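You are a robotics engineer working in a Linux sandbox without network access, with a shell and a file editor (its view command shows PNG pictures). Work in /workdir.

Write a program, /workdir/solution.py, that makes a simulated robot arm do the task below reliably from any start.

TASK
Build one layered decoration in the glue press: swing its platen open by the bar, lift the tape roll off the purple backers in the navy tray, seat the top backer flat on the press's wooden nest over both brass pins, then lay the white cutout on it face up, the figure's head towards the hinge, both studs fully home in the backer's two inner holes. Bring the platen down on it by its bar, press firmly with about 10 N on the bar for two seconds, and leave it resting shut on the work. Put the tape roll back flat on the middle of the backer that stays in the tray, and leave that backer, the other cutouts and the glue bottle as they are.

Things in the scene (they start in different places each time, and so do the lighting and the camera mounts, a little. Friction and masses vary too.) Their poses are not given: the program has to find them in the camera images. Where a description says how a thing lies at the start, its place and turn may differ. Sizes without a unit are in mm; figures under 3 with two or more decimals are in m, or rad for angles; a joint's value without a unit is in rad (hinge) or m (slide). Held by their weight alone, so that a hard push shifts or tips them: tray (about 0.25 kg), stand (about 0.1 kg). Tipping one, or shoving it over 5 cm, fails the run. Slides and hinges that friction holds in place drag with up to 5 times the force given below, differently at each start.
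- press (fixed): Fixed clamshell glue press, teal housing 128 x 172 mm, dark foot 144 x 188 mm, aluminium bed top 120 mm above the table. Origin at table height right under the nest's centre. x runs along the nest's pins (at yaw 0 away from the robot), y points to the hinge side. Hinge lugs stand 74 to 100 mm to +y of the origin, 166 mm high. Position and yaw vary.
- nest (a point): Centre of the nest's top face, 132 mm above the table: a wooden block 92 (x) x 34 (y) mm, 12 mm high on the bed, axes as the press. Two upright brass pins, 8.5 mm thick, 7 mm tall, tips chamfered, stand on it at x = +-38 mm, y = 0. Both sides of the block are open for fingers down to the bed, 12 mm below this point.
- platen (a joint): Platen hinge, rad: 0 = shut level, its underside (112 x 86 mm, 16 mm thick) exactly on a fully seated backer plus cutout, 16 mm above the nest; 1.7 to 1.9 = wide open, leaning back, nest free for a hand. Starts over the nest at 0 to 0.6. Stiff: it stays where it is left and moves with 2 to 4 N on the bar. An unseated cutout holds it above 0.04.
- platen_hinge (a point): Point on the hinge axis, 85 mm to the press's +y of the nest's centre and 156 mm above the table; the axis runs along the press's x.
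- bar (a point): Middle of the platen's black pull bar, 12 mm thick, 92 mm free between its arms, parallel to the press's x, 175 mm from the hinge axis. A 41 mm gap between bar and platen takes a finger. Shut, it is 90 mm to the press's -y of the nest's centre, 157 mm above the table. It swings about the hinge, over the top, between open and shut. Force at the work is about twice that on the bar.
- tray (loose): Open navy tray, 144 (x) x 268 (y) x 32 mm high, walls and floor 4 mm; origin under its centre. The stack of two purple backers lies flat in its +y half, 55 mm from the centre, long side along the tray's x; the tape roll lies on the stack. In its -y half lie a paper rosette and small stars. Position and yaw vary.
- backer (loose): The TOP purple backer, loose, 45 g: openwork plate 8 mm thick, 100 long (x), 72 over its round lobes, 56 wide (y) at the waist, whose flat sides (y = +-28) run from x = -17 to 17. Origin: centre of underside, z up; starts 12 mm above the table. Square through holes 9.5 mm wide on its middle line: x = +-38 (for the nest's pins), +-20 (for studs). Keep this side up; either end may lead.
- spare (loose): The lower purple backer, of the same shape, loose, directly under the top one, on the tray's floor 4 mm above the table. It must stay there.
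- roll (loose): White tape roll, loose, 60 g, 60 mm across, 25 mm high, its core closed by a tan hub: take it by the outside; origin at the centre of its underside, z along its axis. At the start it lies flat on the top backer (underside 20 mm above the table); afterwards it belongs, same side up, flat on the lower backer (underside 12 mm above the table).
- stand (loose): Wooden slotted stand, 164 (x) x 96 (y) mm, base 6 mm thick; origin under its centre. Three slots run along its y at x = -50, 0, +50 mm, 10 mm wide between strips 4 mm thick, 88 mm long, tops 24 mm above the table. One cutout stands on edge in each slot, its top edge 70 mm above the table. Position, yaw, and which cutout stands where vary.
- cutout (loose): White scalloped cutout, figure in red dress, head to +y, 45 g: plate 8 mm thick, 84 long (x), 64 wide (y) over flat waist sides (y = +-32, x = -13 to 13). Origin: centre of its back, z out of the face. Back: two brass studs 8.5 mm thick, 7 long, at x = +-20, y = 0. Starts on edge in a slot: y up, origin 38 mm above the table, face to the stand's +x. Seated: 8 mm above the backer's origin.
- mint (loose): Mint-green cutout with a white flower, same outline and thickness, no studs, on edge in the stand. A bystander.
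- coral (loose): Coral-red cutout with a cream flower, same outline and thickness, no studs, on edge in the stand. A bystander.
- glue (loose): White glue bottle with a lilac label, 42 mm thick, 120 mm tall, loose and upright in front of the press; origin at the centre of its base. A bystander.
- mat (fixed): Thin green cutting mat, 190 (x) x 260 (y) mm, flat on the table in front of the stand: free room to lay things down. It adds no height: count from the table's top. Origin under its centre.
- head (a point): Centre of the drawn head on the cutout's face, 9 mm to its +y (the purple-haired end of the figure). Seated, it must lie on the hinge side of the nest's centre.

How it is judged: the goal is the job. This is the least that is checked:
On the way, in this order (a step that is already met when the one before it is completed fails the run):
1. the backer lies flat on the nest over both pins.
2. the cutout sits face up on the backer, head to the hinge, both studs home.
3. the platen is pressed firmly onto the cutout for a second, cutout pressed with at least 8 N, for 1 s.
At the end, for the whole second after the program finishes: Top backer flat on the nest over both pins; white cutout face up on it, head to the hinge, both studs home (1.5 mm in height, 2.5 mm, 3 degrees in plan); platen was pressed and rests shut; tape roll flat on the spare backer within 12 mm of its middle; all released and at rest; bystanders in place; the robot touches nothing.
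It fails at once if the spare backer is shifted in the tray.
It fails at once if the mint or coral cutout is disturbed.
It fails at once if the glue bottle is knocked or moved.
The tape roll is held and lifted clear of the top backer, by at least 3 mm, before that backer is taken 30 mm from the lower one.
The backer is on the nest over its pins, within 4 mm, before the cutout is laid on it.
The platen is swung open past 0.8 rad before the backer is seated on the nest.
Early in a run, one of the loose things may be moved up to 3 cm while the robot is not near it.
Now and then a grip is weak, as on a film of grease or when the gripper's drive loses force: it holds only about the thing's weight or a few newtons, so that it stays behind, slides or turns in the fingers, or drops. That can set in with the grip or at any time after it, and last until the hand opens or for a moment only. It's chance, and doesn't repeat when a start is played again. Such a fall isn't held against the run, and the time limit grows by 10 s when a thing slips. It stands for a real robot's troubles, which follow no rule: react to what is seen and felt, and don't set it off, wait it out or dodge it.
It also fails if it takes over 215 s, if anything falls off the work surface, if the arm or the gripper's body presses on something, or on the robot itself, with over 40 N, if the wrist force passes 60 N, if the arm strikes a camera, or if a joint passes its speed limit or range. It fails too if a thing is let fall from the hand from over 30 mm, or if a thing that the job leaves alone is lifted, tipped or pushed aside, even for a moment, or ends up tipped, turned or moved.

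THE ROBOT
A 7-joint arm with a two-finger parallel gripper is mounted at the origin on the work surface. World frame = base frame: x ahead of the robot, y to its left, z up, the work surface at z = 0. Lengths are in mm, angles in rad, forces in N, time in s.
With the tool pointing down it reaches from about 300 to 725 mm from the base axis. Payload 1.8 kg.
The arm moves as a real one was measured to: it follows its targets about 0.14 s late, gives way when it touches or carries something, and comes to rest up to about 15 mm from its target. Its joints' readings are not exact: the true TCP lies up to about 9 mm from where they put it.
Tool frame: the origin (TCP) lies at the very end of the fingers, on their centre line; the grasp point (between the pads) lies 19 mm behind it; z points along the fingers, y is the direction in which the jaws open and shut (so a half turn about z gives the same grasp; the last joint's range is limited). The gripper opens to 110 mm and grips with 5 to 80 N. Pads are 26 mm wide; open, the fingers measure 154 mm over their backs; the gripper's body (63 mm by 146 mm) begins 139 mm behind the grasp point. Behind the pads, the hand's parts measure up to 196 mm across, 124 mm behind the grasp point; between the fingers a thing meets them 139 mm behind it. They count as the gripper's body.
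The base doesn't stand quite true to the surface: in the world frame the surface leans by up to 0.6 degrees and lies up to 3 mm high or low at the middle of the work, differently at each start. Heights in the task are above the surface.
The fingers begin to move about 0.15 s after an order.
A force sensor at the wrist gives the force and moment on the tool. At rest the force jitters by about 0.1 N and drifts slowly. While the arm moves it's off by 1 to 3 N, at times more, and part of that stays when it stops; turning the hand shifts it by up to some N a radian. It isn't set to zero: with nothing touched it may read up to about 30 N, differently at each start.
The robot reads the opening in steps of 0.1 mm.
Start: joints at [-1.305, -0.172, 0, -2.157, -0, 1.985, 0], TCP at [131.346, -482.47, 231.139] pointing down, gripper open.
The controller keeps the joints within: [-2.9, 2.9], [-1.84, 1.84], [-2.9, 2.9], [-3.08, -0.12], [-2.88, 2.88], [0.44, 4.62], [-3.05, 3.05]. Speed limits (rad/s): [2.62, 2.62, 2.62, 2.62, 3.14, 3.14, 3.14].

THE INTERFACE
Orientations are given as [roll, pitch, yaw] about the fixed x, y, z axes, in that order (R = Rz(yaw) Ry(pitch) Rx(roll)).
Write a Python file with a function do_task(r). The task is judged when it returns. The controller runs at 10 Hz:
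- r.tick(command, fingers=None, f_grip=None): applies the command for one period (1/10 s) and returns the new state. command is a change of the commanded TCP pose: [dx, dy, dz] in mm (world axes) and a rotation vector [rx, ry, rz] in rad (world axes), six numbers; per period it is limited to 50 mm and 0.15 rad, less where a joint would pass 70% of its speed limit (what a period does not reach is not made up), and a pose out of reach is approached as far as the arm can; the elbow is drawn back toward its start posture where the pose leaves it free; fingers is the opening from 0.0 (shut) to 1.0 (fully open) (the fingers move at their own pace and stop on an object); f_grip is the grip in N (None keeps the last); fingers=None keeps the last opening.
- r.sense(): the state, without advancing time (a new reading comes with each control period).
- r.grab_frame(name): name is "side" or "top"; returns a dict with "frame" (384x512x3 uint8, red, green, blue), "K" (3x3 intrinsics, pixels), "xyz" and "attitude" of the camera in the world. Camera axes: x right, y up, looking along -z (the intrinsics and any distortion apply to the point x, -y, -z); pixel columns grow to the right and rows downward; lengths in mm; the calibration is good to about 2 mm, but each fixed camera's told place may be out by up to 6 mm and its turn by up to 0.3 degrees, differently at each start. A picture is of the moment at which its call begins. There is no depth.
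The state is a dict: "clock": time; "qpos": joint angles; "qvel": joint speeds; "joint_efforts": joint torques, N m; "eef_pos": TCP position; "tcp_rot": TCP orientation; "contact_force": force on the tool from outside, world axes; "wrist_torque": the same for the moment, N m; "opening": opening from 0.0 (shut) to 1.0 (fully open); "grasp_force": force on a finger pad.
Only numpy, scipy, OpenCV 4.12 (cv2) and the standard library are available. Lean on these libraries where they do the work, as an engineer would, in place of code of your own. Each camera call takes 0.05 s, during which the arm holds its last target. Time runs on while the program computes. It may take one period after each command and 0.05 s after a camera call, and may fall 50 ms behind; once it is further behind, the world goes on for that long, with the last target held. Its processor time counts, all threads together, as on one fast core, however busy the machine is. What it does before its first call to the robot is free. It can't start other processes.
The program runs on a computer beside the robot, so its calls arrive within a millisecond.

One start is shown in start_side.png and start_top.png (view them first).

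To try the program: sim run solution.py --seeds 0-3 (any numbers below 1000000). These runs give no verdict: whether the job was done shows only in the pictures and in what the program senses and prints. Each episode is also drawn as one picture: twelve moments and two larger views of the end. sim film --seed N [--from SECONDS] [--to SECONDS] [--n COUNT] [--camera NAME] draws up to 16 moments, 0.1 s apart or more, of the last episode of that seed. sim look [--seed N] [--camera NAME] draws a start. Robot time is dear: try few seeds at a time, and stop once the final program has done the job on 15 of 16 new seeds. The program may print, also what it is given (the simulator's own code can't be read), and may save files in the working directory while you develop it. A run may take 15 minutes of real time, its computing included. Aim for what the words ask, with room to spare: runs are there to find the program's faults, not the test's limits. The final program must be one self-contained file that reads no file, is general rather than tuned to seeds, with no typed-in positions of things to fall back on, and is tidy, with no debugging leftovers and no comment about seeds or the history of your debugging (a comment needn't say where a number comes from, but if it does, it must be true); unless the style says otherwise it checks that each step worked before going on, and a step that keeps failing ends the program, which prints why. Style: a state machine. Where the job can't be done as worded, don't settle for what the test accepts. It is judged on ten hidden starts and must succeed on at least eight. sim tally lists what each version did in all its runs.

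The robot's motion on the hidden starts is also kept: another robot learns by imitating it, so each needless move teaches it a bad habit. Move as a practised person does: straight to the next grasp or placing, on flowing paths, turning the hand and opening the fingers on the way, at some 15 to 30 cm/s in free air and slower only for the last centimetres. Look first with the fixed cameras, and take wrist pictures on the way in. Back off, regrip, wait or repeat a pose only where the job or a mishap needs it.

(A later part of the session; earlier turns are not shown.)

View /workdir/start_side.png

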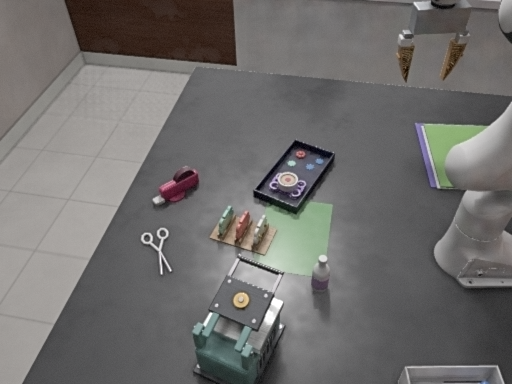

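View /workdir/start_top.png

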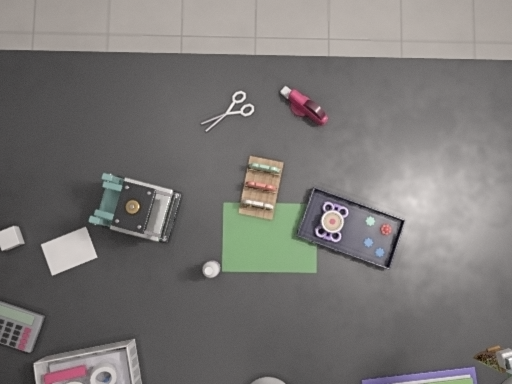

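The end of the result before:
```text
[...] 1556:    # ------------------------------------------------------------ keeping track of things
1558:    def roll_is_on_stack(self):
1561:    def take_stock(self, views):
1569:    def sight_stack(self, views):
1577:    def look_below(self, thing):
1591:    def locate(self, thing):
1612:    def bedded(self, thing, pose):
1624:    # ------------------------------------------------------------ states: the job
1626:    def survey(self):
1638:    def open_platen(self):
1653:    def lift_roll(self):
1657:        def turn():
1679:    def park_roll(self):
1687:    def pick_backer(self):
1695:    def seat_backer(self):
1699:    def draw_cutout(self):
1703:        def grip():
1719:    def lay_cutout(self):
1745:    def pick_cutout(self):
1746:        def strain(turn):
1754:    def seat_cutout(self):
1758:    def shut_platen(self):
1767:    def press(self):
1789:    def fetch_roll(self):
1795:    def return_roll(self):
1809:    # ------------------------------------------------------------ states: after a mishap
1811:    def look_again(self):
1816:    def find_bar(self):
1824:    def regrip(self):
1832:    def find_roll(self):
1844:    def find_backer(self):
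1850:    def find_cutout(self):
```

```bash
cd /workdir && time sim run solution.py --seeds 20-23 2>&1 | tee final_20.txt
```

```text
seed 20: ran (55.73 s, 0.57 s of it while the program computed)
  peaks (forces smoothed over 0.04 s; joint_speed as a share of its limit): {'wrist_N': 12.34, 'joint_speed': 0.52}
  printed:
      0.0 s  survey
      0.0 s  open_platen
      8.7 s  lift_roll
     13.8 s  park_roll
     16.3 s  pick_backer
     19.1 s  seat_backer
     23.8 s  draw_cutout
     27.1 s  lay_cutout
     33.9 s  seat_cutout
     38.4 s  shut_platen
     44.8 s  press
             pressed with 11.5 N, the hinge's drag being 5.4 N
     47.5 s  fetch_roll
     51.0 s  return_roll
    The decoration is pressed and the roll is back.
seed 21: ran (57.23 s, 0.68 s of it while the program computed)
  peaks (forces smoothed over 0.04 s; joint_speed as a share of its limit): {'wrist_N': 12.99, 'joint_speed': 0.5}
  printed:
      0.0 s  survey
      0.0 s  open_platen
      9.0 s  lift_roll
     14.4 s  park_roll
     16.9 s  pick_backer
     20.2 s  seat_backer
     24.8 s  draw_cutout
     28.3 s  lay_cutout
     35.1 s  seat_cutout
     39.7 s  shut_platen
     46.1 s  press
             pressed with 12.0 N, the hinge's drag being 5.3 N
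     48.8 s  fetch_roll
     52.6 s  return_roll
    The decoration is pressed and the roll is back.
seed 22: ran (56.5 s, 0.65 s of it while the program computed)
  peaks (forces smoothed over 0.04 s; joint_speed as a share of its limit): {'wrist_N': 13.88, 'joint_speed': 0.61}
  printed:
      0.0 s  survey
      0.0 s  open_platen
      8.4 s  lift_roll
     13.8 s  park_roll
     16.4 s  pick_backer
     19.2 s  seat_backer
     23.9 s  draw_cutout
     27.7 s  lay_cutout
     34.2 s  seat_cutout
     38.8 s  shut_platen
     45.1 s  press
             pressed with 12.8 N, the hinge's drag being 6.4 N
     47.8 s  fetch_roll
     51.8 s  return_roll
    The decoration is pressed and the roll is back.
seed 23: ran (55.83 s, 0.47 s of it while the program computed)
  peaks (forces smoothed over 0.04 s; joint_speed as a share of its limit): {'wrist_N': 14.03, 'joint_speed': 0.62}
  printed:
      0.0 s  survey
      0.0 s  open_platen
      8.7 s  lift_roll
     13.9 s  park_roll
     16.3 s  pick_backer
     19.1 s  seat_backer
     23.7 s  draw_cutout
     27.5 s  lay_cutout
     33.5 s  seat_cutout
     38.0 s  shut_platen
     44.4 s  press
             pressed with 12.0 N, the hinge's drag being 5.9 N
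     47.6 s  fetch_roll
     51.3 s  return_roll
    The decoration is pressed and the roll is back.
seed 20 drawn, picture: /workdir/pics/film_66_20.png
seed 21 drawn, picture: /workdir/pics/film_66_21.png
seed 22 drawn, picture: /workdir/pics/film_66_22.png
seed 23 drawn, picture: /workdir/pics/film_66_23.png
4 run

real	1m35.709s
user	0m0.045s
sys	0m0.013s
```

View /workdir/pics/film_66_20.png

```bash
cd /workdir && sim film --seed 20 --from 37 --to 43 --n 6 --camera top; sim film --help | head -20; sim tally | tail -3
```

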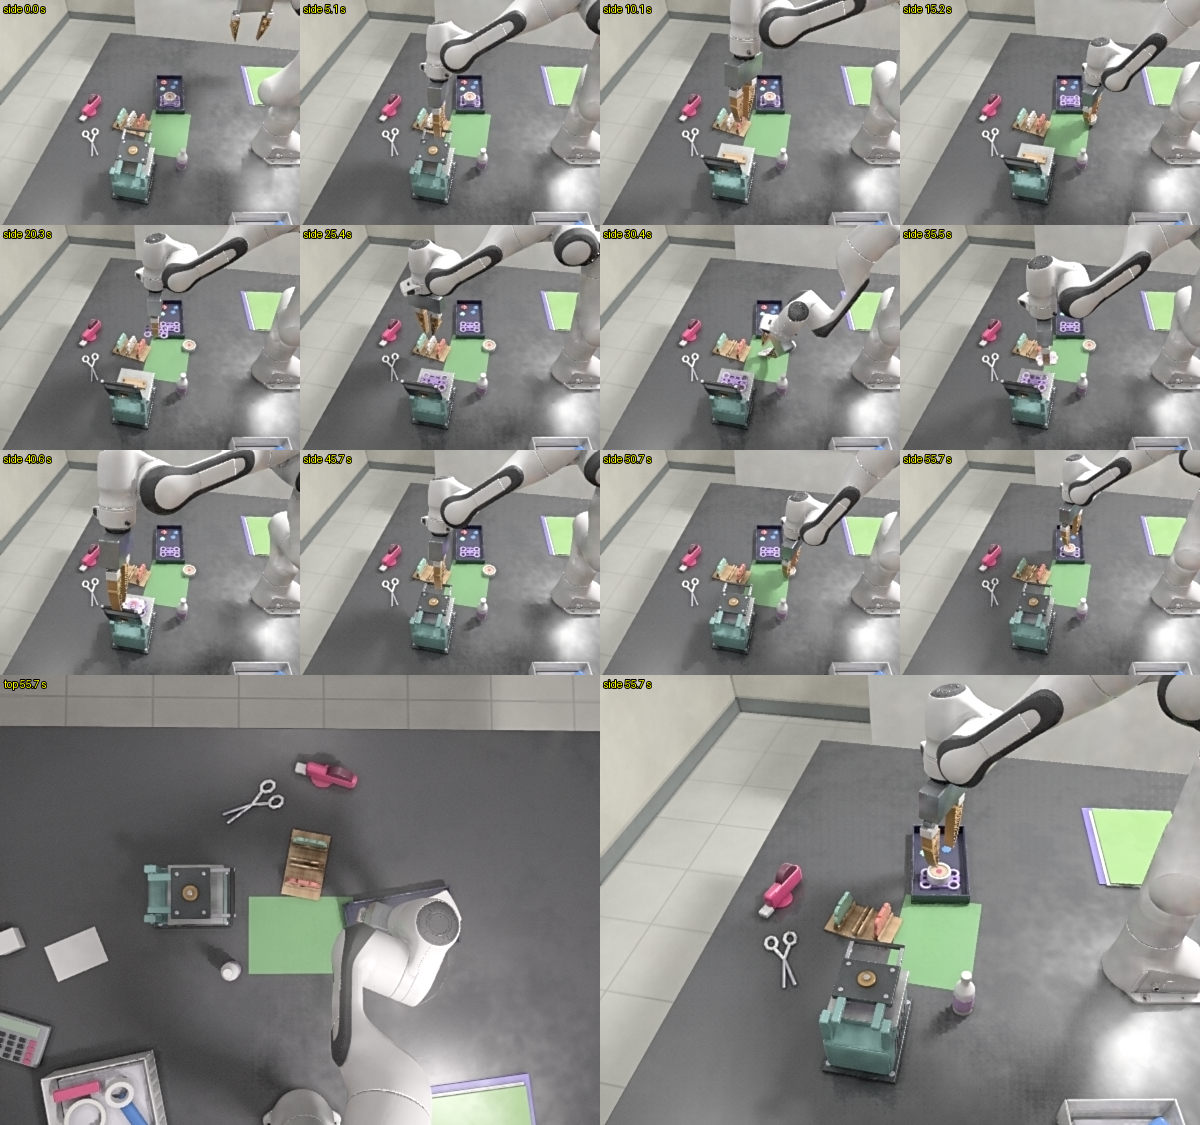

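```text
picture: /workdir/pics/part_4_20.png
usage: sim film [-h] [--seed SEED] [--from START] [--to STOP] [--n N]
                [--camera CAMERA]

options:
  -h, --help       show this help message and exit
  --seed SEED
  --from START
  --to STOP
  --n N
  --camera CAMERA
version 19, devsol.py: 2 runs, on seeds 11-12; peak wrist force 14 N, highest fall 1 mm, largest shift of a thing to be left alone 0 mm
version 20, devsol.py: 4 runs, on seeds 14-17; peak wrist force 15 N, highest fall 1 mm, largest shift of a thing to be left alone 1 mm
version 21, solution.py as it stands: 4 runs, on seeds 20-23; peak wrist force 14 N, highest fall 1 mm, largest shift of a thing to be left alone 0 mm
```

View /workdir/pics/part_4_20.png

```bash
cd /workdir && sim run solution.py --seeds 24-27 2>&1 | tee final_24.txt | grep -v "^ *[0-9.]* s  \(survey\|open_platen\|lift_roll\|park_roll\)$"
```

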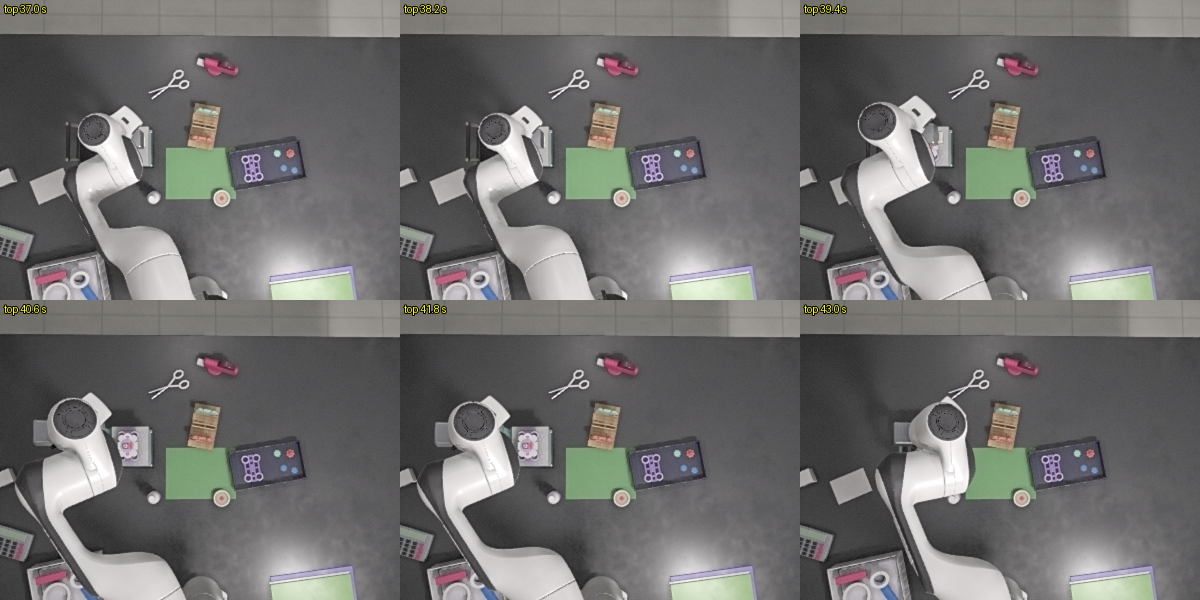

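```text
seed 24: ran (61.08 s, 0.72 s of it while the program computed)
  peaks (forces smoothed over 0.04 s; joint_speed as a share of its limit): {'wrist_N': 14.21, 'joint_speed': 0.51}
  printed:
     17.6 s  pick_backer
     20.4 s  seat_backer
     27.0 s  draw_cutout
     30.8 s  lay_cutout
     37.6 s  seat_cutout
     43.8 s  shut_platen
     50.1 s  press
             pressed with 12.8 N, the hinge's drag being 5.8 N
     52.8 s  fetch_roll
     56.3 s  return_roll
    The decoration is pressed and the roll is back.
seed 25: ran (58.88 s, 0.83 s of it while the program computed)
  peaks (forces smoothed over 0.04 s; joint_speed as a share of its limit): {'wrist_N': 11.85, 'joint_speed': 0.61}
  printed:
     16.9 s  pick_backer
     19.8 s  seat_backer
     24.9 s  draw_cutout
     28.5 s  lay_cutout
     34.6 s  seat_cutout
     41.6 s  shut_platen
     47.9 s  press
             pressed with 11.3 N, the hinge's drag being 5.0 N
     50.7 s  fetch_roll
     54.1 s  return_roll
    The decoration is pressed and the roll is back.
seed 26: ran (59.18 s, 0.92 s of it while the program computed)
  peaks (forces smoothed over 0.04 s; joint_speed as a share of its limit): {'wrist_N': 13.94, 'joint_speed': 0.54}
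  printed:
     17.1 s  pick_backer
     19.8 s  seat_backer
     24.8 s  draw_cutout
     29.3 s  lay_cutout
     36.0 s  seat_cutout
     40.6 s  shut_platen
     47.0 s  press
             pressed with 13.9 N, the hinge's drag being 7.7 N
     49.8 s  fetch_roll
     54.5 s  return_roll
    The decoration is pressed and the roll is back.
seed 27: ran (57.99 s, 0.84 s of it while the program computed)
  peaks (forces smoothed over 0.04 s; joint_speed as a share of its limit): {'wrist_N': 12.93, 'joint_speed': 0.55}
  printed:
     17.7 s  pick_backer
     20.7 s  seat_backer
     25.5 s  draw_cutout
     29.3 s  lay_cutout
     35.5 s  seat_cutout
     39.8 s  shut_platen
     46.2 s  press
             pressed with 12.1 N, the hinge's drag being 6.1 N
     49.1 s  fetch_roll
     52.8 s  return_roll
    The decoration is pressed and the roll is back.
seed 24 drawn, picture: /workdir/pics/film_70_24.png
seed 25 drawn, picture: /workdir/pics/film_70_25.png
seed 26 drawn, picture: /workdir/pics/film_70_26.png
seed 27 drawn, picture: /workdir/pics/film_70_27.png
4 run
```

```bash
cd /workdir && cat > mont.py <<'EOF'
import re,sys,subprocess,glob,cv2,numpy as np
txt=''.join(open(f).read() for f in sorted(glob.glob('final_*.txt')))
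rows=[]
for s in sys.argv[1:]:
    blk=txt[txt.rindex(f'seed {s}: ran'):]; blk=blk[:blk.index('\nseed',5)]
    t=float(re.findall(r'([\d.]+) s  shut_platen',blk)[-1])+2.8
    o=subprocess.run(f'sim film --seed {s} --from {t} --to {t+0.1} --n 1 --camera top',shell=True,capture_output=True,text=True).stdout
    a=cv2.imread(o.split()[-1]); a=a[:300,:400] if a.shape[1]>=800 and a.shape[0]<=310 else cv2.resize(a,(400,300))
    f=cv2.imread(re.findall(rf'picture: (\S+_{s}\.png)',txt)[-1])
    a=cv2.resize(a[85:215,70:200],(390,390),interpolation=cv2.INTER_CUBIC)
    b=cv2.resize(f[775:1095,740:1060],(390,390),interpolation=cv2.INTER_CUBIC)
    cv2.putText(a,s,(5,25),0,0.9,(0,255,255),2); rows.append(np.hstack([a,b]))
if len(rows)%2: rows.append(rows[0]*0)
cv2.imwrite('/tmp/m.png',np.vstack([np.hstack(rows[i:i+2]) for i in range(0,len(rows),2)]))
EOF
python3 mont.py 20 21 22 23 24 25 26 27
```

View /tmp/m.png

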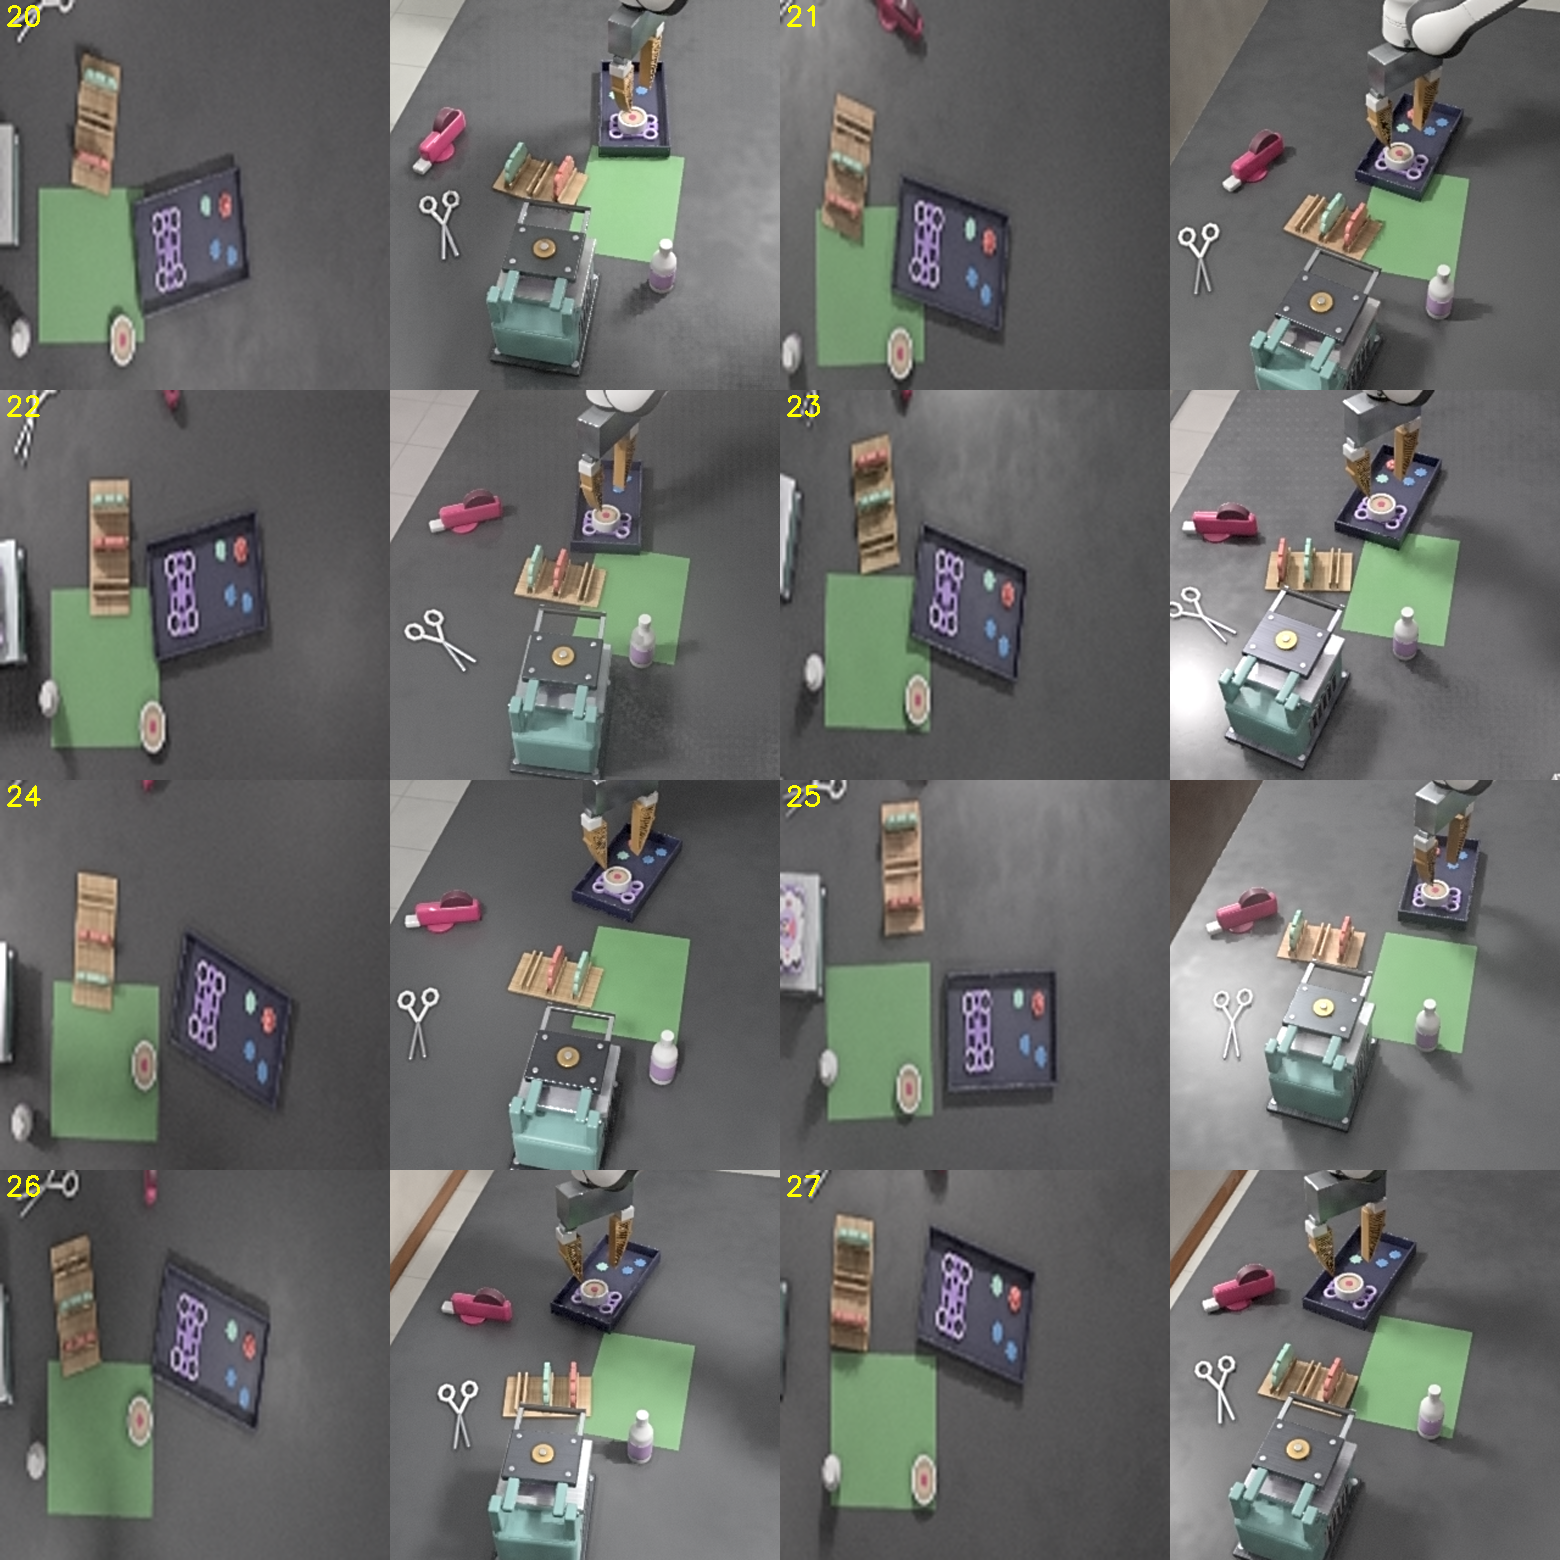

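```bash
cd /workdir && python3 -c "
import cv2,glob,os
f=max(glob.glob('pics/part_*'),key=os.path.getmtime);print(f,cv2.imread(f).shape)"; sim run solution.py --seeds 28-31 2>&1 | tee final_28.txt | grep -v "^ *[0-9.]* s  \(survey\|open_platen\|lift_roll\|park_roll\)$"
```

```text
pics/part_12_27.png (450, 1200, 3)
seed 28: ran (56.9 s, 0.55 s of it while the program computed)
  peaks (forces smoothed over 0.04 s; joint_speed as a share of its limit): {'wrist_N': 12.83, 'joint_speed': 0.51}
  printed:
     16.7 s  pick_backer
     19.6 s  seat_backer
     24.4 s  draw_cutout
     28.1 s  lay_cutout
     34.8 s  seat_cutout
     39.2 s  shut_platen
     45.6 s  press
             pressed with 12.2 N, the hinge's drag being 5.7 N
     48.5 s  fetch_roll
     52.0 s  return_roll
    The decoration is pressed and the roll is back.
seed 29: ran (2.0 s)
  peaks (forces smoothed over 0.04 s; joint_speed as a share of its limit): {'wrist_N': 0.04, 'joint_speed': 0.0}
  printed:
             the press is not in sight
             the press is not in sight
             the press is not in sight
    Stopped in survey: the press is not in sight.
seed 30: ran (56.14 s, 0.49 s of it while the program computed)
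  peaks (forces smoothed over 0.04 s; joint_speed as a share of its limit): {'wrist_N': 13.97, 'joint_speed': 0.52}
  printed:
     16.1 s  pick_backer
     18.9 s  seat_backer
     23.4 s  draw_cutout
     27.5 s  lay_cutout
     34.3 s  seat_cutout
     38.8 s  shut_platen
     45.0 s  press
             pressed with 13.1 N, the hinge's drag being 6.7 N
     47.7 s  fetch_roll
     51.2 s  return_roll
    The decoration is pressed and the roll is back.
seed 31: ran (56.07 s, 0.32 s of it while the program computed)
  peaks (forces smoothed over 0.04 s; joint_speed as a share of its limit): {'wrist_N': 11.3, 'joint_speed': 0.63}
  printed:
     16.8 s  pick_backer
     19.6 s  seat_backer
     24.4 s  draw_cutout
     28.2 s  lay_cutout
     34.2 s  seat_cutout
     38.7 s  shut_platen
     45.1 s  press
             pressed with 10.1 N, the hinge's drag being 4.3 N
     47.8 s  fetch_roll
     51.4 s  return_roll
    The decoration is pressed and the roll is back.
seed 28 drawn, picture: /workdir/pics/film_74_28.png
seed 29 drawn, picture: /workdir/pics/film_74_29.png
seed 30 drawn, picture: /workdir/pics/film_74_30.png
seed 31 drawn, picture: /workdir/pics/film_74_31.png
4 run
```

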